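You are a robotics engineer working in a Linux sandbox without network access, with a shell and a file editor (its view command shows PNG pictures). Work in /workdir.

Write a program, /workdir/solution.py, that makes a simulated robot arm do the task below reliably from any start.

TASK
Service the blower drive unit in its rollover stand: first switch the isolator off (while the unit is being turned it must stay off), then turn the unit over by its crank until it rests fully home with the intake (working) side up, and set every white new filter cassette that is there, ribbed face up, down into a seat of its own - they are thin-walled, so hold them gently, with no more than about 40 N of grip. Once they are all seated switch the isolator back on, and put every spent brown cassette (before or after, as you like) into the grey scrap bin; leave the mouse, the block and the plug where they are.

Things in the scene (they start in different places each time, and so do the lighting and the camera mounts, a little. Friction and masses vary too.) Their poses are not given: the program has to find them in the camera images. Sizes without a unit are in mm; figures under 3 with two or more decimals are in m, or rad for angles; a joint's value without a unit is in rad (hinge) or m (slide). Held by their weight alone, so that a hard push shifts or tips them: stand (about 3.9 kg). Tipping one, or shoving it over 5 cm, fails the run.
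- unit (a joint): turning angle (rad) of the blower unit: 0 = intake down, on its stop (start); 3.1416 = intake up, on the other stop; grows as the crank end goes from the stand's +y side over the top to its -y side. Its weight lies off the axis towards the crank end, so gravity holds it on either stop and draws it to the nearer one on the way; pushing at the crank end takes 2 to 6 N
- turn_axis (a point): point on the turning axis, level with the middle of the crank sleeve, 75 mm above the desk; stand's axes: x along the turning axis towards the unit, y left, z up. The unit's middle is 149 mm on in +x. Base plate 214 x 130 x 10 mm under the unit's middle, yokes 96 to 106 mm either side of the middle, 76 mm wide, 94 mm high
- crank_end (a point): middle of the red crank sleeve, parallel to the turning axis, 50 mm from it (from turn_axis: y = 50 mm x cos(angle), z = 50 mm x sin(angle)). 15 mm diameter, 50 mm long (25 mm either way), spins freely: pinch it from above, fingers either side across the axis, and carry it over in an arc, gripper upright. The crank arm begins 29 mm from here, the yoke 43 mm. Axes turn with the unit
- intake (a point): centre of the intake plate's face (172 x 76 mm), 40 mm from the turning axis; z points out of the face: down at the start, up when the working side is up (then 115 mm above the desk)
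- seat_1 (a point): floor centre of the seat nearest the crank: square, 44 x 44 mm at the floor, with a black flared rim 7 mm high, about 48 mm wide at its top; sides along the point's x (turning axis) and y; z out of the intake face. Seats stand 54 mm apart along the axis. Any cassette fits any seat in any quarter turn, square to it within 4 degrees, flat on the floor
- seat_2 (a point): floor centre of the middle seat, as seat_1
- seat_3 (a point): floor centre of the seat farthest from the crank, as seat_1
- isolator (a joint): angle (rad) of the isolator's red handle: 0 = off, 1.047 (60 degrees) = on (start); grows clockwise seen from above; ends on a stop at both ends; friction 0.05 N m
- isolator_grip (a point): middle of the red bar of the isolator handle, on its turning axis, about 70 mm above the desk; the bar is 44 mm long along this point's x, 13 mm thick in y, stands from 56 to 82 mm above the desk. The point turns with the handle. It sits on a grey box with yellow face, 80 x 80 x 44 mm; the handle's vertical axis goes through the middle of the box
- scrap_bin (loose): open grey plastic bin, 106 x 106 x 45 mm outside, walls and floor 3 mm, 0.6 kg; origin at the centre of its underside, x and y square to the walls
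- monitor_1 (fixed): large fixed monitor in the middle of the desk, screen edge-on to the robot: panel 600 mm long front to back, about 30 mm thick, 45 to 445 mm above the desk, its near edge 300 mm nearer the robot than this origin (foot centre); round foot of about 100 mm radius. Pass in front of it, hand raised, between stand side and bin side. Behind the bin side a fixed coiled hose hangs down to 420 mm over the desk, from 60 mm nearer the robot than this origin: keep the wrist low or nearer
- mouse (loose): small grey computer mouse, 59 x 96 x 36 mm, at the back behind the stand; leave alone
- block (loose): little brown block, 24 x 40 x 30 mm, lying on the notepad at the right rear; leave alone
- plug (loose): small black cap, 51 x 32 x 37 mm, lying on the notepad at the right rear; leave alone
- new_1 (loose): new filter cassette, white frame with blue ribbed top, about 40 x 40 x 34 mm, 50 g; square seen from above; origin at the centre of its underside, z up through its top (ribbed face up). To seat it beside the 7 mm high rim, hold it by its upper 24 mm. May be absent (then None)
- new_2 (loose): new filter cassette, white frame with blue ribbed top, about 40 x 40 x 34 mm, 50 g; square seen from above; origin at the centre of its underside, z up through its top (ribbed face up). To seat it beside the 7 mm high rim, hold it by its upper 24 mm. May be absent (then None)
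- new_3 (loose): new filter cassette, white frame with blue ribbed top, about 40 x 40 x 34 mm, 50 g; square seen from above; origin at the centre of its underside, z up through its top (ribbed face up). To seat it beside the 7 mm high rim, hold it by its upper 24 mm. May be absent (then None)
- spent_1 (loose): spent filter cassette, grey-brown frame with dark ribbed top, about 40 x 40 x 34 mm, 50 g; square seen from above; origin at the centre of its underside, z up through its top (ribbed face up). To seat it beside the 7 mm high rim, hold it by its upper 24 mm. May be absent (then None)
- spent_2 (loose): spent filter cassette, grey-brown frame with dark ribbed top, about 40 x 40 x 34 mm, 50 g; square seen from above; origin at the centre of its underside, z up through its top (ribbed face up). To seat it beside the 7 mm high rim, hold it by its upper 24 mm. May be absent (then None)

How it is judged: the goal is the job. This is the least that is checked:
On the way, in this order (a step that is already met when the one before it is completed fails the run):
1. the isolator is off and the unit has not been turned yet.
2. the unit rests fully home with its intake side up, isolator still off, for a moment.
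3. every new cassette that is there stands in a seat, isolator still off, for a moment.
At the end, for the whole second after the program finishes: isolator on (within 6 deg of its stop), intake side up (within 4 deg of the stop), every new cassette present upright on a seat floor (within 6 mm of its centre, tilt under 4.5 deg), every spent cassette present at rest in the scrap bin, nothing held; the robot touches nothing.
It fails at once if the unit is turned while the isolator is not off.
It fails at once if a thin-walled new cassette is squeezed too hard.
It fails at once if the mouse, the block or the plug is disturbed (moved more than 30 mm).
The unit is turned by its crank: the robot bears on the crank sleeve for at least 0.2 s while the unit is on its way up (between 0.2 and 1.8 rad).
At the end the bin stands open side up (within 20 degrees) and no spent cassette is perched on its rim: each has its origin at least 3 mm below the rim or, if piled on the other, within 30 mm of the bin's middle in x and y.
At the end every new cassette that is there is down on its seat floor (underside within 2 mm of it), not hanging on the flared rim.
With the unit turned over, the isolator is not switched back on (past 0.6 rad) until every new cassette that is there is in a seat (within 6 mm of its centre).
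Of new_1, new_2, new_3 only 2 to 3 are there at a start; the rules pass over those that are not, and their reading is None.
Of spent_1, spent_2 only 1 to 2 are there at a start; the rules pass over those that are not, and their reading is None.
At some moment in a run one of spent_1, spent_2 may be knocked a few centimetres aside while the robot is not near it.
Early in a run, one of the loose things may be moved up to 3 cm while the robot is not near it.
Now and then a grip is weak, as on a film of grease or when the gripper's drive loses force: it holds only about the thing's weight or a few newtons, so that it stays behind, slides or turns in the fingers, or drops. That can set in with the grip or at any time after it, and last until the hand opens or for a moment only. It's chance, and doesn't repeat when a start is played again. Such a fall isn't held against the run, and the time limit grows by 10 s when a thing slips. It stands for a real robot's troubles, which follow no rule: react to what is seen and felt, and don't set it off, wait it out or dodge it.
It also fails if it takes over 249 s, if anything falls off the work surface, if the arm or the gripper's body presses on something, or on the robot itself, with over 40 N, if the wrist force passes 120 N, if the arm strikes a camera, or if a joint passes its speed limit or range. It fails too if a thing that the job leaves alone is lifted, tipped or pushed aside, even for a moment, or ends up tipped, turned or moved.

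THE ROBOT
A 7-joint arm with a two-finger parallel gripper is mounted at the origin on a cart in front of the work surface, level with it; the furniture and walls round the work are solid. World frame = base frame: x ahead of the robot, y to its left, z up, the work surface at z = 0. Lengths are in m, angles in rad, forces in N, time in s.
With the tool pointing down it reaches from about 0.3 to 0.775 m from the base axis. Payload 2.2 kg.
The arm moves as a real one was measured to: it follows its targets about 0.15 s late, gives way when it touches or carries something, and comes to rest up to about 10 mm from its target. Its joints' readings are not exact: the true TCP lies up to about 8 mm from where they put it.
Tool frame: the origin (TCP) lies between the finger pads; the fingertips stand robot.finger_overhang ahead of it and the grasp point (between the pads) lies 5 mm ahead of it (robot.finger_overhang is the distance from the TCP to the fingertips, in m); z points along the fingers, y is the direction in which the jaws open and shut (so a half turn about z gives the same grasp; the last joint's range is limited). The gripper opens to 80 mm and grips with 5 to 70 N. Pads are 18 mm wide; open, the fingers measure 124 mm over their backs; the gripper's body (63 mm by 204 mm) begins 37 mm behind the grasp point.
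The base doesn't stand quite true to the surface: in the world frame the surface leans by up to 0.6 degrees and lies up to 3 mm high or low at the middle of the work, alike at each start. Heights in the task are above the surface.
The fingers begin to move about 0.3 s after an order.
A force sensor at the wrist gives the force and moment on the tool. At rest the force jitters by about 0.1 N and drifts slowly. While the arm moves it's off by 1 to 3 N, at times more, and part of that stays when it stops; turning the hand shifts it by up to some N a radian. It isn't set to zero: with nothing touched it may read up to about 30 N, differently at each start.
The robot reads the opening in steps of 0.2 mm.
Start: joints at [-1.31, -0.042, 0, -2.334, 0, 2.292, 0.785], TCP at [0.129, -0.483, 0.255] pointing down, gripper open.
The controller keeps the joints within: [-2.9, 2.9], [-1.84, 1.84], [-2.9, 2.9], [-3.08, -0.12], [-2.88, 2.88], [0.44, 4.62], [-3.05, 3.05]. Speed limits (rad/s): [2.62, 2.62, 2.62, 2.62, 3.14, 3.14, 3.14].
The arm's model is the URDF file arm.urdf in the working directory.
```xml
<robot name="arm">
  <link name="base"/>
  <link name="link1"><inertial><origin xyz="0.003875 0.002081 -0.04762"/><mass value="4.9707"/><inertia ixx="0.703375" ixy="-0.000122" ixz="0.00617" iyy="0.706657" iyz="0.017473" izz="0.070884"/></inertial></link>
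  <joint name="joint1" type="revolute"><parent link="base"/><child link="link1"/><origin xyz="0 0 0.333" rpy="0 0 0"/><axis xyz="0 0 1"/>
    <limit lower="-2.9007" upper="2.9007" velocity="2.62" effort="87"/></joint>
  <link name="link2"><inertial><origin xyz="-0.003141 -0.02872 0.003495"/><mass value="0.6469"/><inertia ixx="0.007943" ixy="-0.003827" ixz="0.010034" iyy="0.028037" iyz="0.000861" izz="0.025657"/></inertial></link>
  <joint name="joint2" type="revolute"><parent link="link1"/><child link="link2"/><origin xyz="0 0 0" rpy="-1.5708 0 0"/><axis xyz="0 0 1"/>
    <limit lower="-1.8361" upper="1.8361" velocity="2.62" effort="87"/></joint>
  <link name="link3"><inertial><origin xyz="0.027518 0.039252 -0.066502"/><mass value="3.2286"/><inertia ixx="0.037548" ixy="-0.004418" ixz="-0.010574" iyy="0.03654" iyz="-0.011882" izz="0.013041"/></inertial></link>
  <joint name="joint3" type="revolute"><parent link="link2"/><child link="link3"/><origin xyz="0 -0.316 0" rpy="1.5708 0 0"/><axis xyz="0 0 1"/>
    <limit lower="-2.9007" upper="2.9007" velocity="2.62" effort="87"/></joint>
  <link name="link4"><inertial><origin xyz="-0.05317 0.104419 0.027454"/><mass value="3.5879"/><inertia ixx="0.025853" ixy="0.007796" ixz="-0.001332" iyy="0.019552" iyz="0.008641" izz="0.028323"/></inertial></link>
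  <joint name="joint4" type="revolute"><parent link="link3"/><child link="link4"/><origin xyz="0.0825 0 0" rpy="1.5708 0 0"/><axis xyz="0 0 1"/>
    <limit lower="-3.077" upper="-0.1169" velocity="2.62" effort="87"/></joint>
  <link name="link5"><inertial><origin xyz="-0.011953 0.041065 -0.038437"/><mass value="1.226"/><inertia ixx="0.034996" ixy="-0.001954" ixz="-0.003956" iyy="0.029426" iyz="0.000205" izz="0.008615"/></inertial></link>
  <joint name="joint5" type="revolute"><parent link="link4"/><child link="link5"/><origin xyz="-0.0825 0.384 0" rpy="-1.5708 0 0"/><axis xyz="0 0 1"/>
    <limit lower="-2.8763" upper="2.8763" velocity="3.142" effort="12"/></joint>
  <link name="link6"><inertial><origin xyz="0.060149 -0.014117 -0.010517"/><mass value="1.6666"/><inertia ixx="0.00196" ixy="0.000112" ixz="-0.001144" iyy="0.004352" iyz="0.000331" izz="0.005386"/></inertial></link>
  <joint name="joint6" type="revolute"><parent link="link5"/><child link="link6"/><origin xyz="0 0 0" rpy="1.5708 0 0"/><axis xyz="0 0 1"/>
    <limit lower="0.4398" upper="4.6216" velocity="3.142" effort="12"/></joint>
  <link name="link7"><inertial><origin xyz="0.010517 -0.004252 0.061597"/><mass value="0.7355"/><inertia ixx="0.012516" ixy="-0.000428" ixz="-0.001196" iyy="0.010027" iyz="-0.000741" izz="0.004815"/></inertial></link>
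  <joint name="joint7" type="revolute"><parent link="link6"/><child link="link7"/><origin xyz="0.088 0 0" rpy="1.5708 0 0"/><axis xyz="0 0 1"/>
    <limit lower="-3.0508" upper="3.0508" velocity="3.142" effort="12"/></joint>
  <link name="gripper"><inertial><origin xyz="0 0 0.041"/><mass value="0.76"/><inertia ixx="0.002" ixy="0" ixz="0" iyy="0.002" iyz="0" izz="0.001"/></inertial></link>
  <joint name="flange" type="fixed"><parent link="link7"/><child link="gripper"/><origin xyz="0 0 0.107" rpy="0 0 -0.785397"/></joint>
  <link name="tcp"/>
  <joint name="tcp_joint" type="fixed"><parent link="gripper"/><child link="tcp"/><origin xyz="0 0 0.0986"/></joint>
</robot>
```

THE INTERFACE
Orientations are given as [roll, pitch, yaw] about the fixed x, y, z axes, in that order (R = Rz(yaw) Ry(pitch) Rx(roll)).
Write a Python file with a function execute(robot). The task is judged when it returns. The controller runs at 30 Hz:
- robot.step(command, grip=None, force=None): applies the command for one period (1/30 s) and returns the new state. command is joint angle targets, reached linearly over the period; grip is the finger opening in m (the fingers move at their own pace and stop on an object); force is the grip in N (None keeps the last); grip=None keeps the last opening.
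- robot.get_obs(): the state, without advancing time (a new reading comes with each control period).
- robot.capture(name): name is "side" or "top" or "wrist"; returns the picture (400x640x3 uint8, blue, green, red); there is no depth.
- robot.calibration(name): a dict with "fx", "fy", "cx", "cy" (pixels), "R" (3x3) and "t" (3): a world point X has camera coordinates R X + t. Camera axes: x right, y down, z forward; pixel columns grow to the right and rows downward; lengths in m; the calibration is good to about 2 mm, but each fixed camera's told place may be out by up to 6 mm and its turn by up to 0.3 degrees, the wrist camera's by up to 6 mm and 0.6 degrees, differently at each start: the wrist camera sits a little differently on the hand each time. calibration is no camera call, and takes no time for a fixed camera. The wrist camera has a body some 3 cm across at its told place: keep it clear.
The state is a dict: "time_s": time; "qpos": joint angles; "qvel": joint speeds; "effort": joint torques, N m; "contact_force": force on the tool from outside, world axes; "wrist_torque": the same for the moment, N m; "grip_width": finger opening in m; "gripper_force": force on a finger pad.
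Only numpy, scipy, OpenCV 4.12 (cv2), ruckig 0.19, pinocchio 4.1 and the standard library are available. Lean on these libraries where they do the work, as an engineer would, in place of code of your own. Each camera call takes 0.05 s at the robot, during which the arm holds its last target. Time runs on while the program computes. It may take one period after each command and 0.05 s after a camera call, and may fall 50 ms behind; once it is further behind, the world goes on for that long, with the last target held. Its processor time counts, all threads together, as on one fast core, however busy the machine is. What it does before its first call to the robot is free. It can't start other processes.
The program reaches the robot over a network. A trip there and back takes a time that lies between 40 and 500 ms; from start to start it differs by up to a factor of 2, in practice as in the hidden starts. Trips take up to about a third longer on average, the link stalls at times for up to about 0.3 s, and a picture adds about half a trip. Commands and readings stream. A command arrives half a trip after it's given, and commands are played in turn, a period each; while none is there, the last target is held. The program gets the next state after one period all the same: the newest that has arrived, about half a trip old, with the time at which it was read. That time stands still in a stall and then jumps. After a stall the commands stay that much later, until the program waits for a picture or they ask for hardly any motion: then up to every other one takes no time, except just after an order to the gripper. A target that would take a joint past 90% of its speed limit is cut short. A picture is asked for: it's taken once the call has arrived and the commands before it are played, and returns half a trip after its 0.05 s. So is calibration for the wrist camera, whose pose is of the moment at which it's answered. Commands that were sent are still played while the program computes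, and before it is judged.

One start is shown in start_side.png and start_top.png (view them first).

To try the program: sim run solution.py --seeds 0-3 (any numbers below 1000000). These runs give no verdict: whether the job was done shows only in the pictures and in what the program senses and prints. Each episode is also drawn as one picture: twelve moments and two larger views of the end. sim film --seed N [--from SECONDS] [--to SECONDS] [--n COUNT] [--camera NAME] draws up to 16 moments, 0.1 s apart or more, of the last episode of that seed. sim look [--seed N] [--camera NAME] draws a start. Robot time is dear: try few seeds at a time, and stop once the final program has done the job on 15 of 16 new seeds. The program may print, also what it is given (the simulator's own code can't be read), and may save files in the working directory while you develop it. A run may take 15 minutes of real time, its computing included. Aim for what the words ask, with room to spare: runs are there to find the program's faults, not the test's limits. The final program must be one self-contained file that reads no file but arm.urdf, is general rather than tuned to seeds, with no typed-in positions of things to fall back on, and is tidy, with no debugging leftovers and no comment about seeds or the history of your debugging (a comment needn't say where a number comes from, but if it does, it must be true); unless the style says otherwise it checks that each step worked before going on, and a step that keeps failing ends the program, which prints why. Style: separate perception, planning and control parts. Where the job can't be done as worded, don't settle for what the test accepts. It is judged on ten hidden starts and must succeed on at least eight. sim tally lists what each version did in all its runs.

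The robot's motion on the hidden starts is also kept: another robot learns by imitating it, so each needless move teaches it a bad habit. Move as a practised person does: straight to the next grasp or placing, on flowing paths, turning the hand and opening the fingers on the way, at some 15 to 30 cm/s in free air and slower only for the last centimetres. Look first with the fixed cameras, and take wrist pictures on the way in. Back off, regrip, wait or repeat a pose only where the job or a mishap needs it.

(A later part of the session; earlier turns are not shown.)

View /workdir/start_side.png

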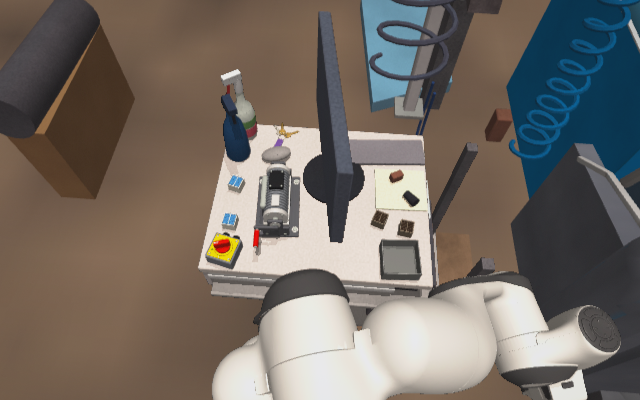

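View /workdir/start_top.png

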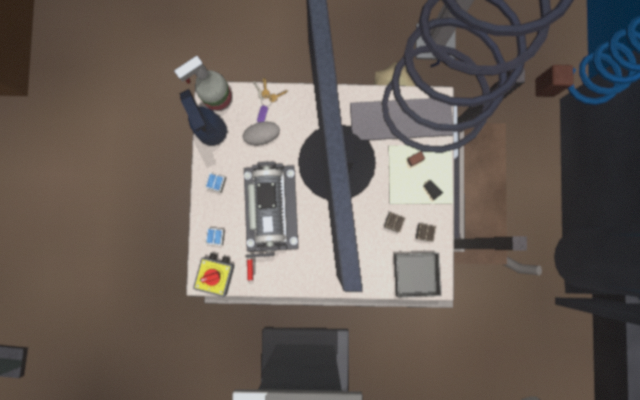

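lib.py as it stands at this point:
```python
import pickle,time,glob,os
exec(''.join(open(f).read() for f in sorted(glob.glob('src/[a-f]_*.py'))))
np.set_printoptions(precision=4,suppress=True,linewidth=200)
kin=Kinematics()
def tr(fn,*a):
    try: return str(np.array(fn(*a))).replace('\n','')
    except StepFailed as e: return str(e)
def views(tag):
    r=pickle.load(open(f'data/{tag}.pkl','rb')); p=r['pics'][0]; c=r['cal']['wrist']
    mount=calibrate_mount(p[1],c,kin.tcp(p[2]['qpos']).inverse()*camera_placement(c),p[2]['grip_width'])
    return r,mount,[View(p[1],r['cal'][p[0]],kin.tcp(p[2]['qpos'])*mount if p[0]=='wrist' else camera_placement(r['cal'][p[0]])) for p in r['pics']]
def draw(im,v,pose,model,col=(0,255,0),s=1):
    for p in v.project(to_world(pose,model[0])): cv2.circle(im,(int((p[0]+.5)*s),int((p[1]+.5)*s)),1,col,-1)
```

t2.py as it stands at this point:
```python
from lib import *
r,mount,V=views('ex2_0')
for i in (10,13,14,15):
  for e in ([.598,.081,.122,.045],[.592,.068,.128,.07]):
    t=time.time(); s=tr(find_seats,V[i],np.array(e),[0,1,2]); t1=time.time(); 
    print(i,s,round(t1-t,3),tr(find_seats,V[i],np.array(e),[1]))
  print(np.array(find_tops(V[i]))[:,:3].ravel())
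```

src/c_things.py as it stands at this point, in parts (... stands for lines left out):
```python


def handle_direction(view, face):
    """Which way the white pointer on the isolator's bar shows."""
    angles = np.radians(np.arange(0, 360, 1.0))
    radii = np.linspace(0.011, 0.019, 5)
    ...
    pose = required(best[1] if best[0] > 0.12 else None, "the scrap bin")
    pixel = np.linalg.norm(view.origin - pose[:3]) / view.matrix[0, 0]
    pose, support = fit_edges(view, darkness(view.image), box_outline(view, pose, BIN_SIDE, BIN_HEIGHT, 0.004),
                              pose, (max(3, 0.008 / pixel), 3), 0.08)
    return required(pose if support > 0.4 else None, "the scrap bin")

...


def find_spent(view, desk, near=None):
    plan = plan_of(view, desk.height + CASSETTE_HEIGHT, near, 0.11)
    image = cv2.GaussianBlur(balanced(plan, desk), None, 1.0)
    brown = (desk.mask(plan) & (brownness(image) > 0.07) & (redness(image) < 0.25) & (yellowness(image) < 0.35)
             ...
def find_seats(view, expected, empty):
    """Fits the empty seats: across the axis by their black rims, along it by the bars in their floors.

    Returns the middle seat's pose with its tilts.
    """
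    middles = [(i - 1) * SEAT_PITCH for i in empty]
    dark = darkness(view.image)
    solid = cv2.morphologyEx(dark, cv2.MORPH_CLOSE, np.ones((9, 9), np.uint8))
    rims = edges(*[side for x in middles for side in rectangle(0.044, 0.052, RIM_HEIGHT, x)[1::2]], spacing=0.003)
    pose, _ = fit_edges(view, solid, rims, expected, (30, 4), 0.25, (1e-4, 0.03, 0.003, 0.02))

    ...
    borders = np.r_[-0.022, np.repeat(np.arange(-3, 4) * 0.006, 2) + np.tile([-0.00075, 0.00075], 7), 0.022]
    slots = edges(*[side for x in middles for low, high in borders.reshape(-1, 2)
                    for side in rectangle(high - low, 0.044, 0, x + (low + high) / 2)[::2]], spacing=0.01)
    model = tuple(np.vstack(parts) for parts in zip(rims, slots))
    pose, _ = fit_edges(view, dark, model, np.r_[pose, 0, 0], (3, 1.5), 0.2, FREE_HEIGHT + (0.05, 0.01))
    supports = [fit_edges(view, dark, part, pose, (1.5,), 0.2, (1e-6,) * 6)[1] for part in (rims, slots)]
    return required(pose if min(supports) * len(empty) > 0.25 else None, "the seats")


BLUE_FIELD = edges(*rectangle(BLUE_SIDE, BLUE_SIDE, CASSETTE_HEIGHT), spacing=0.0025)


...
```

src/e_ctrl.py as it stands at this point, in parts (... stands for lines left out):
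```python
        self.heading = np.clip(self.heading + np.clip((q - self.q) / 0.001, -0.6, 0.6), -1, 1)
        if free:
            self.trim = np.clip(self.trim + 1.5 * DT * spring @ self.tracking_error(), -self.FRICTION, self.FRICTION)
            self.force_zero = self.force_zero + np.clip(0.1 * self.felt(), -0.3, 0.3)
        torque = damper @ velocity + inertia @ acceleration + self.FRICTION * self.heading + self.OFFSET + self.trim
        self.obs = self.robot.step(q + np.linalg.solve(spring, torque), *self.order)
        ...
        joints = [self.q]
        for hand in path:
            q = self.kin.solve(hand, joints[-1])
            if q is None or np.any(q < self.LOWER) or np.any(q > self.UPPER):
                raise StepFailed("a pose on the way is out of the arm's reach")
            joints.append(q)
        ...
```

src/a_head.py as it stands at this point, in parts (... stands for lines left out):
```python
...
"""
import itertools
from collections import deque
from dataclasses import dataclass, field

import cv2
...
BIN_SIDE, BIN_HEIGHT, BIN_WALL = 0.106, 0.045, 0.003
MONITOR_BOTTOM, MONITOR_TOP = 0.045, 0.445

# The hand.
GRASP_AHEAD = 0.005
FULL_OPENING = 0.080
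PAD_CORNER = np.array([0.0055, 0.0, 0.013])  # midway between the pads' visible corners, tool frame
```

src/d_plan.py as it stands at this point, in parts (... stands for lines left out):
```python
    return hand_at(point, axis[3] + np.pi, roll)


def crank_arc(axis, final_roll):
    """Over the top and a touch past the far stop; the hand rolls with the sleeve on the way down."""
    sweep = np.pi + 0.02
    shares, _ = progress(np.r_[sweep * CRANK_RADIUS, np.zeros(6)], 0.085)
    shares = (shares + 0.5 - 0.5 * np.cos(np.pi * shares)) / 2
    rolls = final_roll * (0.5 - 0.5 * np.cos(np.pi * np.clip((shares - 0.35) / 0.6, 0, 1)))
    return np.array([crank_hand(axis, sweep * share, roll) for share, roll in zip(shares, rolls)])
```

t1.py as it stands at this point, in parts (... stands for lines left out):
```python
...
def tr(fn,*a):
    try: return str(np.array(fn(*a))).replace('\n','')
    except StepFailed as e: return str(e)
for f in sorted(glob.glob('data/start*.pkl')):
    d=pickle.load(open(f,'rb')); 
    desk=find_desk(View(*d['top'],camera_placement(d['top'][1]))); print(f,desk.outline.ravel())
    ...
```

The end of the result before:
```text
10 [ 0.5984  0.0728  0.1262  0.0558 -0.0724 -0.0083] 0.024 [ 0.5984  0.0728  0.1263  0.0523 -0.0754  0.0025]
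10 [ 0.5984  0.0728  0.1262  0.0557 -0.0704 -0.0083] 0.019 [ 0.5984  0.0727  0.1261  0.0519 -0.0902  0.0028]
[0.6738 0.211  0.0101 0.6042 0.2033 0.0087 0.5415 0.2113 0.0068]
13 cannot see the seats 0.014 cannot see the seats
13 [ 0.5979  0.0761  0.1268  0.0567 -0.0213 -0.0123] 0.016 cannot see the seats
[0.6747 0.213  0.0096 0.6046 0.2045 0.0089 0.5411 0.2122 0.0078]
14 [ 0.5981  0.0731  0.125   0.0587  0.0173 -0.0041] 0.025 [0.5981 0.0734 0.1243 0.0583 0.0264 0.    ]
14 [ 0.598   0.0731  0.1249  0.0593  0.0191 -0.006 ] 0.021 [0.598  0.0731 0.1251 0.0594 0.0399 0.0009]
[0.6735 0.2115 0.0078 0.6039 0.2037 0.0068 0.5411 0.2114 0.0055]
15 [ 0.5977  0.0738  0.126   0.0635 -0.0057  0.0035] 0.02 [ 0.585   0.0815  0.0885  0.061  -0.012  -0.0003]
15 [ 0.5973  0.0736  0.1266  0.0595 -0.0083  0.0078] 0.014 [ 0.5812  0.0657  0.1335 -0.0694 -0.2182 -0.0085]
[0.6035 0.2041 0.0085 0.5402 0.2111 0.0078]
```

```bash
cd /workdir; cat > t2.py <<'E'
from lib import *
r,mount,V=views('ex2_0')
borders = np.r_[-0.022, np.repeat(np.arange(-3, 4) * 0.006, 2) + np.tile([-0.00075, 0.00075], 7), 0.022]
mid=[-.054,0,.054]
model=edges(*[side for x in mid for low, high in borders.reshape(-1, 2) for side in rectangle(high - low, 0.044, 0, x + (low + high) / 2)], spacing=0.01)
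for i,p in ((10,[.5984,.0728,.126,.056]),(13,[.5979,.0735,.1266,.056]),(14,[.5981,.0731,.125,.058]),(15,[.5977,.0736,.126,.06])):
    v=V[i]; dark=darkness(v.image); pose,s=fit_edges(v,dark,model,np.r_[p,0,0],(3,1.5),.2,FREE_HEIGHT+(.02,.02)); eye=to_local(pose[:4],v.origin); print(i,pose,s,eye)
    x=mid[0] if i==15 else 0
    ys=np.arange(-.042,.042,.0002); P=np.array([[(x+dx,y,0) for y in ys] for dx in (-.015,-.009,-.003,.003,.009,.015)])
    pr=np.nan_to_num(v.sample(-dark,v.project(to_world(pose,P))).mean(0)); g=pr[2:]-pr[:-2]
    print([(round(ys[k+1]*1000,1),round(float(g[k]),2)) for k in range(1,len(g)-1) if abs(g[k])>.12 and abs(g[k])>=abs(g[k-1]) and abs(g[k])>abs(g[k+1])])
E
python t2.py | sed 's/np.float64//g'
```

```text
10 [ 0.5984  0.0725  0.1259  0.057   0.0493 -0.0113] 0.9930555555555556 [-0.019   0.0457  0.2015]
[((-29.0), -0.72), ((-23.0), 0.52), ((-22.0), -0.74), ((22.0), 0.46), ((23.0), -0.79), ((26.4), 0.52), ((38.6), -0.3)]
13 [ 0.598   0.074   0.1267  0.0589 -0.0004 -0.0128] 0.6875 [-0.0138  0.1135  0.1725]
[((-18.6), 4.12), ((25.0), 0.62)]
14 [ 0.598   0.0735  0.124   0.0583 -0.0968 -0.0116] 0.7951388888888888 [-0.0066 -0.0144  0.1589]
[((-39.6), 0.26), ((-27.2), -0.85), ((-23.0), 0.69), ((-22.0), -0.79), ((22.0), 0.57), ((22.8), -0.83), ((28.8), 0.61), ((38.2), 0.28)]
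15 [ 0.5991  0.0736  0.1244  0.0547 -0.0323 -0.0397] 0.4409722222222222 [-0.1172 -0.009   0.1599]
[((-38.8), 0.19), ((-38.0), 0.13), ((-27.4), -0.72), ((-23.0), 0.6), ((-22.0), -0.68), ((22.0), 0.6), ((23.0), -0.86), ((28.4), 0.56), ((38.0), 0.28)]
```

```bash
cd /workdir; python - <<'E'
s=open('src/c_things.py').read()
s=s.replace("rectangle(0.044, 0.052, RIM_HEIGHT, x)","rectangle(0.044, 0.0534, RIM_HEIGHT, x)")
s=s.replace('''

    Returns the middle seat's pose with its tilts.
    """''','"""')
a=s.index("    model = tuple(np.vstack"); b=s.index("BLUE_FIELD =")
s=s[:a]+'''    model = tuple(np.vstack(parts) for parts in zip(rims, slots))
    pose, _ = fit_edges(view, dark, model, pose, (3, 1.5), 0.2, (0.03, 0.03, 0.004, 0.02))
    supports = [fit_edges(view, dark, part, pose, (1.5,), 0.2, (1e-6,) * 4)[1] for part in (rims, slots)]
    return required(pose if min(supports) * len(empty) > 0.25 else None, "the seats")


'''+s[b:]
open('src/c_things.py','w').write(s)
E
cat >> src/d_plan.py <<'E'


def backed_off(hand, distance):
    """The hand drawn back along its fingers."""
    return hand - np.r_[distance * attitude(hand)[:, 2], np.zeros(4)]


def box(pose, length, width, height, x=0.0, y=0.0):
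    """An upright obstacle standing on a pose: centre, yaw and half sizes."""
    return np.r_[to_world(pose[:4], [x, y, height / 2]), pose[3], length / 2, width / 2, height / 2]


def cassette_box(pose):
    return box(pose, CASSETTE_SIDE, CASSETTE_SIDE, CASSETTE_HEIGHT)


def box_distances(points, boxes):
    """Signed distance from points (..., 3) to the nearest of the boxes (n, 7)."""
    nearest_so_far = np.full(points.shape[:-1], np.inf)
    for row in boxes:
        beyond = np.abs(to_local(row[:4], points)) - row[4:]
        outside = np.sqrt(np.sum(np.maximum(beyond, 0) ** 2, axis=-1))
        nearest_so_far = np.minimum(nearest_so_far, np.where(outside > 0, outside, beyond.max(axis=-1)))
    return nearest_so_far


@dataclass
class Grasp:
    hand: np.ndarray
    opening: float
    cost: float


class Planner:
    """Keeps the hand and the forearm clear of boxes, and chooses grasps and paths by that."""
    BODY = np.array([(x, y, -0.037) for x in (-0.0315, 0, 0.0315) for y in np.linspace(-0.102, 0.102, 9)]
                    + [(x, y, z) for x in (-0.0315, 0, 0.0315) for y in (-0.102, 0.102) for z in (-0.065, -0.1)])
    FINGER = np.array([(x, y, z) for x in (-0.009, 0.009) for y, z in
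                       ((0, 0.0086), (0.015, 0.0086), (0, -0.01), (0.016, -0.01), (0.022, -0.03))])
    CAMERA, CAMERA_RADIUS = np.array([0.081, -0.014, -0.085]), 0.022
    # Spheres round the forearm and the wrist: joint, centre in its frame, radius.
    LINKS = [(4, (-0.0825, 0.095, 0), 0.06), (5, (0, 0, -0.22), 0.06), (5, (0, 0.05, -0.18), 0.045),
             (5, (0, 0.08, -0.14), 0.035), (5, (0, 0.085, -0.1), 0.035), (5, (0, 0.09, -0.06), 0.038),
             (5, (0, 0.08, 0), 0.052), (6, (0, 0, 0), 0.056), (6, (0.088, 0.035, 0), 0.05),
             (6, (0.088, -0.01, 0), 0.05), (7, (0, 0, 0.07), 0.048), (7, (0.045, 0.045, 0.08), 0.03)]
    ROOM = 0.005  # clearance that counts as enough
    LINK_MARGIN = 0.010

    def __init__(self, kin):
        self.kin = kin

    def hand_clearance(self, hands, opening, boxes, load=None):
        """Per pose; `load` is the points of a held thing in the hand's frame."""
        finger = self.FINGER + [0, opening / 2, 0]
        points = np.vstack([self.CAMERA, self.BODY, finger, finger * [1, -1, 1]] + ([] if load is None else [load]))
        world = np.array([points @ attitude(hand).T + hand[:3] for hand in hands])
        distances = box_distances(world, boxes)
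        distances[:, 0] -= self.CAMERA_RADIUS
        return distances.min(axis=1)

    def arm_clearance(self, hands, q, boxes):
        centres = []
        for hand in hands:
            q = self.kin.solve(hand, q)
            if q is None or np.any(q < JOINT_LOWER) or np.any(q > JOINT_UPPER):
                return -np.inf
            centres.append([self.kin.data.oMi[joint].act(np.array(centre, float)) for joint, centre, _ in self.LINKS])
        radii = np.array([link[2] for link in self.LINKS])
        return np.min(box_distances(np.array(centres), boxes) - radii) - self.LINK_MARGIN

    def route(self, start, q, legs, opening, boxes, load=None):
        """The path along the legs, its corners rounded as much as the room allows."""
        def clearance(hands):
            return min(self.hand_clearance(hands, opening, boxes, load).min(), self.arm_clearance(hands[::2], q, boxes))

        enough = min(self.ROOM, self.hand_clearance([start, legs[-1][0]], opening, boxes, load).min() - 0.001)
        best = (-np.inf, None)
        for rounding in (1.0, 0.6, 0.3):
            path = flow(start, legs, rounding)
            best = max(best, (clearance(path[::2]), path), key=lambda option: option[0])
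            if best[0] >= enough:
                break
        if best[0] < min(enough, 0) - 0.006:
            raise StepFailed("there is no clear way")
        return best[1]

    def best_grasp(self, grasps, q, boxes):
        """The cheapest grasp with enough room round it and on the way in, or else the roomiest."""
        point = grasps[0].hand[:3]
        close = boxes[[box_distances(point[None], [row])[0] < 0.2 for row in boxes]]
        best = (-np.inf, None)
        for grasp in sorted(grasps, key=lambda g: g.cost):
            hands = [backed_off(grasp.hand, distance) for distance in (0.0, 0.02, 0.05)]
            room = self.hand_clearance(hands, grasp.opening, close).min()
            if room - 0.002 * grasp.cost > best[0]:
                room = min(room, self.arm_clearance([grasp.hand, backed_off(grasp.hand, 0.08)], q, close))
                best = max(best, (room - 0.002 * grasp.cost, grasp), key=lambda option: option[0])
            if room >= self.ROOM:
                return grasp
        if best[0] < -0.012:
            raise StepFailed("there is no room to grasp the cassette")
        return best[1]


GRASP_HEIGHT = 0.024  # of the grasp point over a cassette's underside
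SEAT_LEAN = 0.2       # lifts the camera over the isolator's handle
BIN_SWIVEL = 1.1      # swings the forearm away from the monitor


def new_cassette_grasps(cassette, home_yaw, away):
    """Grasps across either pair of faces. Beside the unit the gripper's body is too wide for a centred
    one, so some stand off or roll towards `away`; the closing fingers then square the cassette."""
    grasps = []
    for quarter in (0, -1, 1):
        square = closest_turn(cassette[3], home_yaw + quarter * np.pi / 2, np.pi / 2)
        skew = np.clip(wrap(home_yaw - square, np.pi / 2), -0.17, 0.17)
        for twist, offset, roll in itertools.product((0.0, skew), (0.0, 0.005, 0.010, 0.014), (0.0, 0.1, 0.2)):
            if quarter and (twist or offset or roll):
                continue
            yaw = square + twist
            jaws = np.array([np.sin(yaw), -np.cos(yaw), 0.0])
            side = np.sign(jaws @ away)
            span = CASSETTE_SIDE * (1 + abs(twist)) + 2 * offset
            point = cassette[:3] + (GRASP_HEIGHT + 0.01 * roll) * UP + side * offset * jaws
            for gap in (0.008, 0.004):
                if span + 2 * gap <= FULL_OPENING:
                    cost = 0.5 * abs(quarter) + 30 * offset + 3 * roll + 1.5 * abs(twist) + 0.3 * (gap < 0.005)
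                    grasps.append(Grasp(hand_at(point, yaw, side * roll, SEAT_LEAN), span + 2 * gap, cost))
    return grasps


def spent_cassette_grasps(cassette, home_yaw):
    """With the camera towards the monitor, a lean takes the wrist away from it."""
    grasps = []
    for quarter, lean, gap in itertools.product((0, 1, -1), (0.15, 0.3, 0.45, 0.6), (0.009, 0.005)):
        yaw = closest_turn(cassette[3], home_yaw + quarter * np.pi / 2, np.pi / 2)
        for roll in (0.0, 0.15 * quarter) if quarter else (0.0,):
            grasps.append(Grasp(hand_at(cassette[:3] + 0.021 * UP, yaw, -roll, lean, BIN_SWIVEL),
                                CASSETTE_SIDE + 2 * gap,
                                0.6 * abs(yaw - home_yaw) + abs(lean - 0.3) + 3 * abs(roll) + 0.3 * (gap < 0.006)))
    return grasps
E
python - <<'E'
s=open('/workdir/src/e_ctrl.py').read()
a=s.index("    LOWER ="); b=s.index("    TOP_SPEED")
s=s[:a]+s[b:]
s=s.replace("self.LOWER","JOINT_LOWER").replace("self.UPPER","JOINT_UPPER")
s=s.replace("np.clip(0.1 * self.felt(), -0.3, 0.3)","np.clip(0.15 * self.felt(), -0.4, 0.4)")
open('/workdir/src/e_ctrl.py','w').write(s)
s=open('/workdir/src/a_head.py').read()
s=s.replace("# The hand.\n","""# The arm and the hand.
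JOINT_LOWER = np.array([-2.9, -1.84, -2.9, -3.08, -2.88, 0.44, -3.05]) + 0.04
JOINT_UPPER = np.array([2.9, 1.84, 2.9, -0.12, 2.88, 4.62, 3.05]) - 0.04
""").replace("from dataclasses import dataclass, field","from dataclasses import dataclass")
open('/workdir/src/a_head.py','w').write(s)
s=open('/workdir/src/d_plan.py').read()
s=s.replace("np.zeros(6)], 0.085)","np.zeros(6)], 0.065)")
open('/workdir/src/d_plan.py','w').write(s)
E
cat > src/f_job.py <<'E'


# --------------------------------------------------------------------- the job

class Scene:
    """What is known of the desk: first from the fixed cameras, then from the wrist camera."""

    def __init__(self, top, side):
        self.desk = find_desk(top)
        self.monitor = find_monitor(top)
        self.isolator = find_isolator(top)
        self.pointer = handle_direction(side, find_isolator(side))
        self.axis = find_stand(top)
        self.seats = None
        self.seated = {}  # seat index -> pose of the cassette in it
        self.bin = find_bin(top, self.desk, shifted(self.monitor, [0.1, -0.23, 0]), 0.24)
        self.new = max(find_new(top, self.desk), find_new(side, self.desk), key=len)
        self.spent = max(find_spent(top, self.desk), find_spent(side, self.desk), key=len)
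        self.new_count, self.spent_count = len(self.new), len(self.spent)
        if not (2 <= self.new_count <= 3 and 1 <= self.spent_count <= 2):
            raise StepFailed(f"seeing {self.new_count} new and {self.spent_count} spent cassettes makes no sense")
        self.bystanders = find_bystanders(top, self.desk, [
            (self.isolator, 0.06), (self.bin, 0.08), (shifted(self.monitor, [0.3, 0, 0]), 0.13),
            *[(shifted(self.axis, [x, 0, 0]), 0.085) for x in (0.0, 0.1, 0.2)],
            *[(pose, 0.03) for pose in self.spent + self.new]])

    def set_desk_height(self, z):
        self.desk.height = z
        self.axis[2] = z + AXIS_HEIGHT
        for pose in (self.monitor, self.bin):
            pose[2] = z

    def in_bin(self, pose):
        return np.abs(to_local(self.bin, pose[:3])[:2]).max() < BIN_SIDE / 2 - 0.01

    def obstacles(self, without=None, handles=True):
        """Boxes; `without` is the cassette being handled, and `handles` the crank and the isolator's bar."""
        def on_desk(pose):
            return np.r_[pose[:2], self.desk.height, pose[3]]

        stand, isolator = on_desk(self.axis), on_desk(self.isolator)
        wall = (BIN_SIDE - BIN_WALL) / 2
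        boxes = [box(shifted(self.monitor, MONITOR_BOTTOM * UP), 0.6, 0.03, MONITOR_TOP - MONITOR_BOTTOM, x=0.3),
                 box(np.r_[self.desk.outline.mean(axis=0), self.desk.height - 0.1, 0], 0.6, 0.7, 0.1),
                 box(stand, 0.214, 0.130, 0.014, x=UNIT_MIDDLE),
                 box(stand, 0.212, 0.076, 0.094, x=UNIT_MIDDLE),
                 box(stand, 0.172, 0.076, SEAT_HEIGHT, x=UNIT_MIDDLE),
                 box(isolator, 0.08, 0.08, FACE_HEIGHT),
                 *[box(self.bin, BIN_SIDE, BIN_WALL, BIN_HEIGHT, y=y) for y in (-wall, wall)],
                 *[box(self.bin, BIN_WALL, BIN_SIDE, BIN_HEIGHT, x=x) for x in (-wall, wall)],
                 *[box(on_desk(b.pose), b.length, b.width, 0.25 if b.width > 0.08 else 0.04) for b in self.bystanders],
                 *[cassette_box(pose) for pose in self.new + self.spent + list(self.seated.values())
                   if pose is not without]]
        if handles:
            boxes += [box(isolator, 0.044, 0.044, BAR_TOP), box(stand, 0.07, 0.125, 0.085, x=0.007)]
        return np.array(boxes)


class Job:
    BAR_OPENING = 0.040
    CASSETTE_FORCE = 20.0

    def __init__(self, robot, kin):
        self.planner = Planner(kin)
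        self.arm = Arm(robot, kin)
        self.cameras = Cameras(robot, self.arm)
        self.scene = Scene(self.cameras.fixed("top"), self.cameras.fixed("side"))
        self.opening = FULL_OPENING
        self.off_yaw = None

    def run(self):
        self.attempt(self.switch_off, 4)
        self.attempt(self.turn_unit, 4)
        self.attempt(self.seat_cassettes, 7)
        self.attempt(self.switch_on, 4)
        self.attempt(self.scrap_cassettes, 6)

    def attempt(self, step, tries):
        for tries_left in reversed(range(tries)):
            try:
                return step()
            except StepFailed as trouble:
                print(f"{self.arm.obs['time_s']:.1f} s, {step.__name__}: {trouble}")
                if not tries_left:
                    raise StepFailed(f"{step.__name__} keeps failing: {trouble}") from trouble
                self.let_go()

    # Moving about.

    def open_to(self, opening):
        self.opening = opening
        self.arm.grip(opening)

    def release(self, opening):
        self.opening = opening
        self.arm.release(opening)

    def let_go(self):
        if self.arm.obs["gripper_force"] > 1:
            self.release(min(FULL_OPENING, self.arm.opening + 0.012))

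    def go(self, legs, boxes=None, load=None, **options):
        boxes = self.scene.obstacles() if boxes is None else boxes
        path = self.planner.route(self.arm.hand, self.arm.q, legs, self.opening, boxes, load)
        return self.arm.follow(path, **options)

    def way_up(self, height):
        """Legs that draw the hand back along its fingers to a height over the desk."""
        hand = self.arm.hand
        rise = self.scene.desk.height + height - hand[Z]
        return [(backed_off(hand, rise / -attitude(hand)[2, 2]), FAST)] if rise > 0.005 else []

    def way_to(self, goal):
        """Legs to a raised pose, round the monitor's near edge if it lies between."""
        hand, monitor = self.arm.hand, self.scene.monitor
        if (hand[Y] > monitor[Y]) == (goal[Y] > monitor[Y]):
            return [(goal, FAST)]
        side = np.sign(goal[Y] - monitor[Y])
        corners = [monitor[:3] + [-0.135, offset, 0.2] for offset in ((-0.17, 0.16) if side > 0 else (0.16, -0.17))]
        lengths = np.cumsum(np.linalg.norm(np.diff([hand[:3], *corners, goal[:3]], axis=0), axis=1))
        legs = [(np.r_[corner, hand[3:] + (goal[3:] - hand[3:]) * done / lengths[-1]], FAST)
                for corner, done in zip(corners, lengths)]
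        return legs + [(goal, FAST)]

    def pinch(self, legs, boxes, force, thickness, what):
        """Goes in along the legs and shuts the fingers on something of a known thickness."""
        self.go(legs, boxes, closing=force, limit=16.0)
        self.opening = self.arm.wait_for_grip()
        if abs(self.opening - thickness) > 0.0045:
            raise StepFailed(f"the fingers shut to {1000 * self.opening:.0f} mm on {what}")

    # The isolator.

    def look_at_isolator(self):
        scene = self.scene
        self.open_to(self.BAR_OPENING)
        yaw = closest_turn(scene.pointer, 0.8 * np.pi, np.pi)
        self.go(self.way_up(0.12) + self.way_to(hand_at(scene.isolator[:3] + 0.10 * UP, yaw)),
                scene.obstacles(handles=False))
        view = self.cameras.wrist()
        scene.isolator = find_isolator(view, scene.isolator)
        scene.pointer = handle_direction(view, scene.isolator)
        scene.set_desk_height(scene.isolator[2] - FACE_HEIGHT)

    def turn_handle(self, pointer_goal):
        """Turns the bar from where it was last seen onto a stop."""
        scene = self.scene
        turn = wrap(pointer_goal - scene.pointer)
        grip = hand_at(scene.isolator[:3] + (0.073 - FACE_HEIGHT) * UP, closest_turn(scene.pointer, 0.8 * np.pi, np.pi))
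        self.open_to(self.BAR_OPENING)
        self.pinch([(raised(grip, 0.03), FAST), (grip, 1.4 * SLOW)], scene.obstacles(handles=False),
                   20.0, BAR_THICKNESS, "the isolator's bar")
        turned = grip.copy()
        turned[YAW] += turn + 0.04 * np.sign(turn)
        self.arm.follow(flow(grip, [(turned, SLOW)]), free=False)
        self.release(self.BAR_OPENING)

    def check_handle(self, view, pointer_goal):
        self.scene.pointer = handle_direction(view, find_isolator(view, self.scene.isolator))
        miss = abs(wrap(self.scene.pointer - pointer_goal))
        if miss > 0.08:
            raise StepFailed(f"the isolator stands {np.degrees(miss):.0f} degrees short of its stop")

    def switch_off(self):
        scene = self.scene
        self.look_at_isolator()
        if self.off_yaw is None:
            self.off_yaw = closest_turn(scene.isolator[3], scene.pointer + ISOLATOR_TRAVEL, np.pi / 2)
        if abs(wrap(scene.pointer - self.off_yaw)) > 0.05:
            self.turn_handle(self.off_yaw)
        # Half way to the crank, one picture shows both the handle and the sleeve.
        sleeve = to_world(scene.axis, [0, CRANK_RADIUS, 0])
        between = np.r_[(sleeve[:2] + scene.isolator[:2]) / 2, scene.desk.height + 0.15]
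        self.go(self.way_up(0.115) + [(hand_at(between, scene.axis[3] + np.pi, lean=0.1), FAST)],
                scene.obstacles(handles=False))
        self.crank_view = self.cameras.wrist()
        self.check_handle(self.crank_view, self.off_yaw)

    def switch_on(self):
        scene = self.scene
        on_yaw = self.off_yaw - ISOLATOR_TRAVEL
        if flat_distance(self.arm.hand, scene.isolator) < 0.04:
            self.look_at_isolator()
        if abs(wrap(scene.pointer - on_yaw)) > 0.05:
            self.turn_handle(on_yaw)
        self.go([(raised(self.arm.hand, scene.desk.height + 0.15 - self.arm.hand[Z]), FAST)],
                scene.obstacles(handles=False))
        self.check_handle(self.cameras.wrist(), on_yaw)

    # The crank.

    def settled_crank_angle(self):
        """After a mishap: rises over the crank and watches until the unit lies still."""
        scene = self.scene
        self.open_to(self.BAR_OPENING)
        over = hand_at(to_world(scene.axis, [0, 0.02, 0.115]), scene.axis[3] + np.pi, lean=0.15)
        self.go(self.way_up(0.16) + [(over, FAST)], scene.obstacles(handles=False))
        previous = np.inf
        for _ in range(8):
            view = self.cameras.wrist()
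            angle = crank_angle(view, scene.axis)
            if abs(angle - previous) < 0.06:
                break
            previous = angle
            self.arm.wait(0.4)
        return angle, view

    def turn_unit(self):
        scene = self.scene
        view, self.crank_view = self.crank_view, None
        angle = 0.0
        if view is None:
            angle, view = self.settled_crank_angle()
        if angle < 0.5:
            angle = 0.0
            sleeve = find_sleeve(view, scene.axis[2], to_world(scene.axis, [0, CRANK_RADIUS, 0]))
            scene.axis = shifted(np.r_[sleeve[:3], scene.axis[3]], [0, -CRANK_RADIUS, 0])
        if angle < np.pi - 0.5:
            boxes = scene.obstacles(handles=False)
            roll = next((roll for roll in np.arange(0, 0.6, 0.05) if self.planner.hand_clearance(
                [crank_hand(scene.axis, np.pi, roll)], self.BAR_OPENING, boxes[:1])[0] > 0.016), 0.6)
            grip = crank_hand(scene.axis, angle, 0.0)
            self.pinch([(raised(grip, 0.028), FAST), (grip, 1.4 * SLOW)], boxes, 30.0, SLEEVE_DIAMETER, "the crank")
            if not self.arm.follow(crank_arc(scene.axis, angle, roll), free=False,
                                   until=lambda: abs(self.arm.opening - SLEEVE_DIAMETER) > 0.006):
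                raise StepFailed("the crank slipped out of the fingers")
            self.release(self.BAR_OPENING)
        scene.seats = shifted(scene.axis, [UNIT_MIDDLE, 0, SEAT_HEIGHT - AXIS_HEIGHT])
        self.open_to(0.06)
        self.survey_seats(max(pose[X] for pose in scene.new), scene.obstacles(handles=False))

    # The new cassettes.

    def empty_seats(self):
        return [i for i in range(3) if i not in self.scene.seated]

    def refit_seats(self, view):
        scene = self.scene
        scene.seats = find_seats(view, scene.seats, self.empty_seats())
        scene.axis = shifted(scene.seats, [-UNIT_MIDDLE, 0, AXIS_HEIGHT - SEAT_HEIGHT])
        scene.set_desk_height(scene.seats[2] - SEAT_HEIGHT)

    def survey_seats(self, x, boxes=None):
        """From between the unit and the row of cassettes, sees which stand in a seat and where the rest are."""
        scene = self.scene
        along = np.clip(to_local(scene.seats, [x, scene.seats[Y], 0])[0] + 0.01, -0.05, 0.06)
        over = hand_at(to_world(scene.seats, [along, 0.06, 0.08]), scene.seats[3] + np.pi, lean=SEAT_LEAN)
        self.go(self.way_up(0.175 if scene.seated else 0.135) + [(over, FAST)], boxes)
        view = self.cameras.wrist()
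        tops = find_tops(view)
        in_view = [i for i, seat in enumerate(seat_centres(scene.seats))
                   if view.shows(to_world(seat, BLUE_FIELD[0] * [1.15, 1.15, 1]))]
        for i in in_view:
            top = nearest(tops, seat_centres(scene.seats)[i])
            if top is not None and flat_distance(top, seat_centres(scene.seats)[i]) < 0.02:
                scene.seated[i] = top
            else:
                scene.seated.pop(i, None)
        if set(in_view) & set(self.empty_seats()):
            self.refit_seats(view)
        loose = []
        for top in tops:
            seat = nearest(seat_centres(scene.seats), top)
            offset = to_local(seat, top[:3])
            print("  top", np.round(offset * 1000, 1), np.round([wrap(top[3] - seat[3], np.pi / 2), *top[4:]], 3))
            if flat_distance(top, seat) < 0.02:
                if not is_seated(top, seat):
                    scene.seated = {i: pose for i, pose in scene.seated.items() if pose is not top}
                    loose.append(top)
            elif abs(top[2] - scene.desk.height) < 0.012:
                face = view.slide(to_world(top, CASSETTE_HEIGHT * UP), scene.desk.height + CASSETTE_HEIGHT)
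                loose.append(np.r_[face - CASSETTE_HEIGHT * UP, top[3]])
            else:
                loose.append(top)
        unseen = [pose for pose in scene.new if all(flat_distance(pose, other) > 0.04 for other in loose)]
        missing = scene.new_count - len(scene.seated) - len(loose)
        self.in_sight = loose
        scene.new = loose + unseen[:max(missing, 0)]

    def seat_cassettes(self):
        scene = self.scene
        while len(scene.seated) < scene.new_count:
            if not self.in_sight:
                self.survey_seats(scene.new[0][X] if scene.new else scene.seats[X])
                if len(scene.seated) == scene.new_count:
                    break
            if not self.in_sight:
                raise StepFailed("a new cassette is out of sight")
            cassette = max(self.in_sight, key=lambda pose: (pose[2] > scene.desk.height + 0.05, pose[X]))
            self.in_sight = []
            waiting = len(scene.new) - 1
            index = min(self.empty_seats()[waiting:] or self.empty_seats(),
                        key=lambda i: flat_distance(seat_centres(scene.seats)[i], cassette))
            before = len(scene.seated)
            held = self.pick_new(cassette)
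            self.put_in_seat(held, index)
            seat_x = seat_centres(scene.seats)[index][X]
            self.survey_seats((seat_x + max(pose[X] for pose in scene.new)) / 2 if scene.new else seat_x - 0.02)
            if len(scene.seated) <= before:
                raise StepFailed("the cassette does not stand in its seat")

    def pick_new(self, cassette):
        """Returns the cassette's underside relative to the grasp point, along the hand's heading."""
        scene = self.scene
        boxes = scene.obstacles(without=cassette)
        away = turn_z(scene.seats[3])[:, 1] * np.sign(to_local(scene.seats, cassette[:3])[1])
        grasp = self.planner.best_grasp(new_cassette_grasps(cassette, scene.seats[3] + np.pi, away), self.arm.q, boxes)
        print("  grasp", np.round(grasp.hand, 3), np.round(grasp.hand[:3] - cassette[:3], 4), grasp.opening,
              self.planner.hand_clearance([grasp.hand], grasp.opening, boxes))
        self.open_to(grasp.opening)
        legs = [(backed_off(grasp.hand, 0.025), FAST), (grasp.hand, 1.4 * SLOW)]
        if cassette[2] < scene.desk.height + 0.05:
            legs.insert(0, (backed_off(grasp.hand, 0.12), FAST))
        self.pinch(legs, boxes, self.CASSETTE_FORCE, CASSETTE_SIDE, "a new cassette")
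        self.boxes = boxes
        scene.new = [pose for pose in scene.new if pose is not cassette]
        self.last_picked = cassette
        hand = self.arm.actual()
        return to_local(np.r_[hand[:3], hand[YAW]], cassette[:3]) * [1, 0, 1]

    def lost_grip(self):
        return abs(self.arm.opening - self.opening) > 0.008

    def put_in_seat(self, held, index):
        scene = self.scene

        def hand_for(height):
            seat = seat_centres(scene.seats)[index]
            yaw = seat[3] + np.pi
            return hand_at(seat[:3] + height * UP - turn_z(yaw) @ held, yaw, lean=SEAT_LEAN)

        hover = hand_for(0.042)
        if not self.go(self.way_up(hover[Z] - scene.desk.height - 0.012) + [(hover, FAST)], self.boxes,
                       load_points(held, SEAT_LEAN), until=self.lost_grip):
            scene.new.append(self.last_picked)
            raise StepFailed("the cassette slipped out of the fingers")
        for _ in range(3):
            view = self.cameras.wrist()
            hand = self.arm.actual()
            heading = np.r_[hand[:3], hand[YAW]]
            seen = find_held(view, shifted(heading, held))
            print("  held", np.round(1000 * held, 1), np.round(1000 * to_local(heading, seen[:3]), 1), round(seen[3] - hand[YAW], 3))
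            held = to_local(heading, seen[:3])
            was = scene.seats
            self.refit_seats(view)
            print("  seats", np.round(scene.seats, 4), np.round(1000 * (scene.seats - was), 1))
            path = flow(self.arm.hand, [(hand_for(0.013), BRISK), (hand_for(-0.001), 0.03)], 0.6)
            self.arm.follow(path, until=lambda: self.arm.felt()[2] < -7.0)
            self.arm.wait(0.2)
            short = self.arm.actual()[Z] - hand_for(0.0)[Z]
            print("  short", np.round(1000 * (self.arm.actual() - hand_for(0.0)), 1), np.round(self.arm.felt(), 1))
            if short < 0.003 or self.lost_grip():
                break
            self.arm.follow(flow(self.arm.hand, [(hand_for(0.035), BRISK)]))
        self.release(CASSETTE_SIDE + 0.016)
        scene.seated[index] = seat_centres(scene.seats)[index]
        self.open_to(0.06)
        self.leaving = index

    # The spent cassettes.

    def survey_bin(self, legs_first):
        scene = self.scene
        places = np.array([scene.bin[:2]] + [pose[:2] for pose in scene.spent if not scene.in_bin(pose)])
        middle = (places.min(axis=0) + places.max(axis=0)) / 2
        over = hand_at((middle[0], min(middle[1] - 0.025, scene.monitor[Y] - 0.17), scene.desk.height + 0.16),
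                       np.pi / 2, lean=0.3, swivel=BIN_SWIVEL)
        self.go(legs_first + self.way_to(over), scene.obstacles(handles=False))
        view = self.cameras.wrist()
        scene.bin = find_bin(view, scene.desk, scene.bin, 0.13)
        scene.set_desk_height(scene.bin[2])
        scene.spent = find_spent(view, scene.desk, middle)
        print("  bin", np.round(scene.bin, 4), np.round(scene.spent, 4))

    def scrap_cassettes(self):
        scene = self.scene
        self.open_to(0.058)
        self.survey_bin(self.way_up(0.12))
        while True:
            waiting = [pose for pose in scene.spent if not scene.in_bin(pose)]
            binned = [pose for pose in scene.spent if scene.in_bin(pose)]
            if not waiting:
                break
            cassette = max(waiting, key=lambda pose: pose[Y])
            boxes = scene.obstacles(without=cassette)
            grasp = self.planner.best_grasp(spent_cassette_grasps(cassette, np.pi / 2), self.arm.q, boxes)
            print("  grasp", np.round(grasp.hand, 3), grasp.opening,
                  self.planner.hand_clearance([grasp.hand], grasp.opening, boxes), self.planner.arm_clearance([grasp.hand], self.arm.q, boxes))
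            self.open_to(grasp.opening)
            self.pinch([(backed_off(grasp.hand, 0.07), FAST), (backed_off(grasp.hand, 0.022), FAST),
                        (grasp.hand, 1.4 * SLOW)], boxes, self.CASSETTE_FORCE, CASSETTE_SIDE, "a spent cassette")
            yaw = closest_turn(scene.bin[3], np.pi / 2, np.pi / 2)
            offsets = [0.0] if scene.spent_count == 1 else [0.022, -0.022]
            places = [shifted(np.r_[scene.bin[:3], yaw], [offset, 0, 0]) for offset in offsets]
            place = max(places, key=lambda p: min((flat_distance(p, other) for other in binned), default=0))
            held = (cassette[2] - grasp.hand[Z]) * UP
            down = hand_at(place[:3] - held + (BIN_WALL + 0.003) * UP, yaw, lean=grasp.hand[LEAN], swivel=BIN_SWIVEL)
            above = raised(down, BIN_HEIGHT + 0.012)
            carried = self.go(self.way_up(above[Z] - scene.desk.height) + [(above, FAST), (down, 0.1)], boxes,
                              load_points(held, grasp.hand[LEAN]),
                              until=lambda: self.lost_grip() or self.arm.felt()[2] < -7.0)
            if not carried and not scene.in_bin(self.arm.hand):
                raise StepFailed("the cassette slipped out of the fingers")
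            self.release(CASSETTE_SIDE + 0.011)
            scene.spent = [pose for pose in scene.spent if pose is not cassette]
            self.survey_bin(self.way_up(0.09))
            if sum(not scene.in_bin(pose) for pose in scene.spent) >= len(waiting):
                raise StepFailed("the cassette is not in the bin")
        if len(binned) < scene.spent_count:
            print("  count", len(binned))


def is_seated(top, seat):
    offset = to_local(seat, to_world(top, CASSETTE_HEIGHT * UP)) - CASSETTE_HEIGHT * UP
    return (np.abs(offset[:2]).max() < 0.005 and offset[2] < 0.0035 and np.hypot(*top[4:]) < 0.1
            and abs(wrap(top[3] - seat[3], np.pi / 2)) < 0.12)


def load_points(held, lean):
    """The lower corners of a held cassette in the hand's frame."""
    corners = held + [(x, y, 0) for x in (-0.02, 0.02) for y in (-0.02, 0.02)]
    return corners @ attitude(hand_at((0, 0, 0), 0.0, lean=lean))


def execute(robot):
    try:
        Job(robot, Kinematics()).run()
    except StepFailed as trouble:
        print(f"Stopped: {trouble}")
E
python - <<'E'
s=open('/workdir/src/d_plan.py').read()
s=s.replace("def crank_arc(axis, final_roll):","def crank_arc(axis, start, final_roll):").replace("sweep = np.pi + 0.02","sweep = np.pi + 0.02 - start").replace("crank_hand(axis, sweep * share, roll)","crank_hand(axis, start + sweep * share, roll)")
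open('/workdir/src/d_plan.py','w').write(s)
s=open('/workdir/src/c_things.py').read()
s=s.replace("plan_of(view, desk.height + CASSETTE_HEIGHT, near, 0.11)","plan_of(view, desk.height + CASSETTE_HEIGHT, near, 0.17)")
s=s.replace("pose, (max(3, 0.008 / pixel), 3), 0.08)","pose, (max(3, 0.008 / pixel), 3), 0.08, (0.03, 0.03, 0.002 if pixel < 0.001 else 1e-5, 0.5))")
open('/workdir/src/c_things.py','w').write(s)
E
cat > mk.sh <<'E'
cat src/[a-f]_*.py > solution.py; cat solution.py rec.py > dev.py
E
sh mk.sh; python t2.py | head -8
cat > t3.py <<'E'
from lib import *
for f in sorted(glob.glob('data/start*.pkl')):
    d=pickle.load(open(f,'rb')); t=time.time()
    sc=Scene(*[View(*d[n],camera_placement(d[n][1])) for n in('top','side')]); t=time.time()-t
    pl=Planner(kin); q=np.array([0.3,0.3,0,-2.,0,2.3,-2]); print(f,round(t,2),len(sc.bystanders))
    for c in sc.new:
        t=time.time(); b=sc.obstacles(without=c); g=pl.best_grasp(new_cassette_grasps(c,sc.axis[3]+np.pi,np.array([0,1,0])),q,b); t=time.time()-t
        print('  new',to_local(sc.axis,c[:3])[:2],round(wrap(c[3]-sc.axis[3],np.pi/2),2),(g.hand[:3]-c[:3]),g.hand[3:6],round(g.opening,3),pl.hand_clearance([g.hand],g.opening,b),round(t,3))
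    q=np.array([-1.35,1.1,1.1,-1.9,-1.3,2.1,-1])
    for c in sc.spent:
        t=time.time(); b=sc.obstacles(without=c); g=pl.best_grasp(spent_cassette_grasps(c,np.pi/2),q,b); t=time.time()-t
        print('  spent',c,g.hand[3:6],round(g.opening,3),pl.hand_clearance([g.hand],g.opening,b),round(pl.arm_clearance([g.hand],q,b),3),round(t,3))
E
python t3.py
```

```text
10 [ 0.5984  0.0725  0.1259  0.057   0.0493 -0.0113] 0.9930555555555556 [-0.019   0.0457  0.2015]
[(np.float64(-29.0), -0.72), (np.float64(-23.0), 0.52), (np.float64(-22.0), -0.74), (np.float64(22.0), 0.46), (np.float64(23.0), -0.79), (np.float64(26.4), 0.52), (np.float64(38.6), -0.3)]
13 [ 0.598   0.074   0.1267  0.0589 -0.0004 -0.0128] 0.6875 [-0.0138  0.1135  0.1725]
[(np.float64(-18.6), 4.12), (np.float64(25.0), 0.62)]
14 [ 0.598   0.0735  0.124   0.0583 -0.0968 -0.0116] 0.7951388888888888 [-0.0066 -0.0144  0.1589]
[(np.float64(-39.6), 0.26), (np.float64(-27.2), -0.85), (np.float64(-23.0), 0.69), (np.float64(-22.0), -0.79), (np.float64(22.0), 0.57), (np.float64(22.8), -0.83), (np.float64(28.8), 0.61), (np.float64(38.2), 0.28)]
15 [ 0.5991  0.0736  0.1244  0.0547 -0.0323 -0.0397] 0.4409722222222222 [-0.1172 -0.009   0.1599]
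[(np.float64(-38.8), 0.19), (np.float64(-38.0), 0.13), (np.float64(-27.4), -0.72), (np.float64(-23.0), 0.6), (np.float64(-22.0), -0.68), (np.float64(22.0), 0.6), (np.float64(23.0), -0.86), (np.float64(28.4), 0.56), (np.float64(38.0), 0.28)]
data/start0.pkl 0.19 7
  new [0.2308 0.1337] 0.08 [-0.0012  0.0099  0.026 ] [0.2    0.2    3.2659] 0.076 [0.0056] 0.053
  new [0.0973 0.1392] 0.07 [-0.0011  0.0099  0.024 ] [0.     0.2    3.2522] 0.076 [0.0078] 0.009
  new [0.1598 0.1292] 0.23 [-0.0027  0.0096  0.026 ] [0.2    0.2    3.4199] 0.076 [0.0056] 0.025
  spent [ 0.5626 -0.2262  0.      1.249 ] [-0.     0.15   1.249] 0.058 [0.0095] 0.017 0.005
data/start1.pkl 0.18 6
  new [0.0844 0.1451] -0.17 [0.    0.    0.024] [0.     0.2    3.2119] 0.063 [0.005] 0.009
Traceback (most recent call last):
  File "/workdir/t3.py", line 7, in <module>
    t=time.time(); b=sc.obstacles(without=c); g=pl.best_grasp(new_cassette_grasps(c,sc.axis[3]+np.pi,np.array([0,1,0])),q,b); t=time.time()-t
                                                ~~~~~~~~~~~~~^^^^^^^^^^^^^^^^^^^^^^^^^^^^^^^^^^^^^^^^^^^^^^^^^^^^^^^^^^^^^^^
  File "<string>", line 739, in best_grasp
lib.StepFailed: there is no room to grasp the cassette
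```

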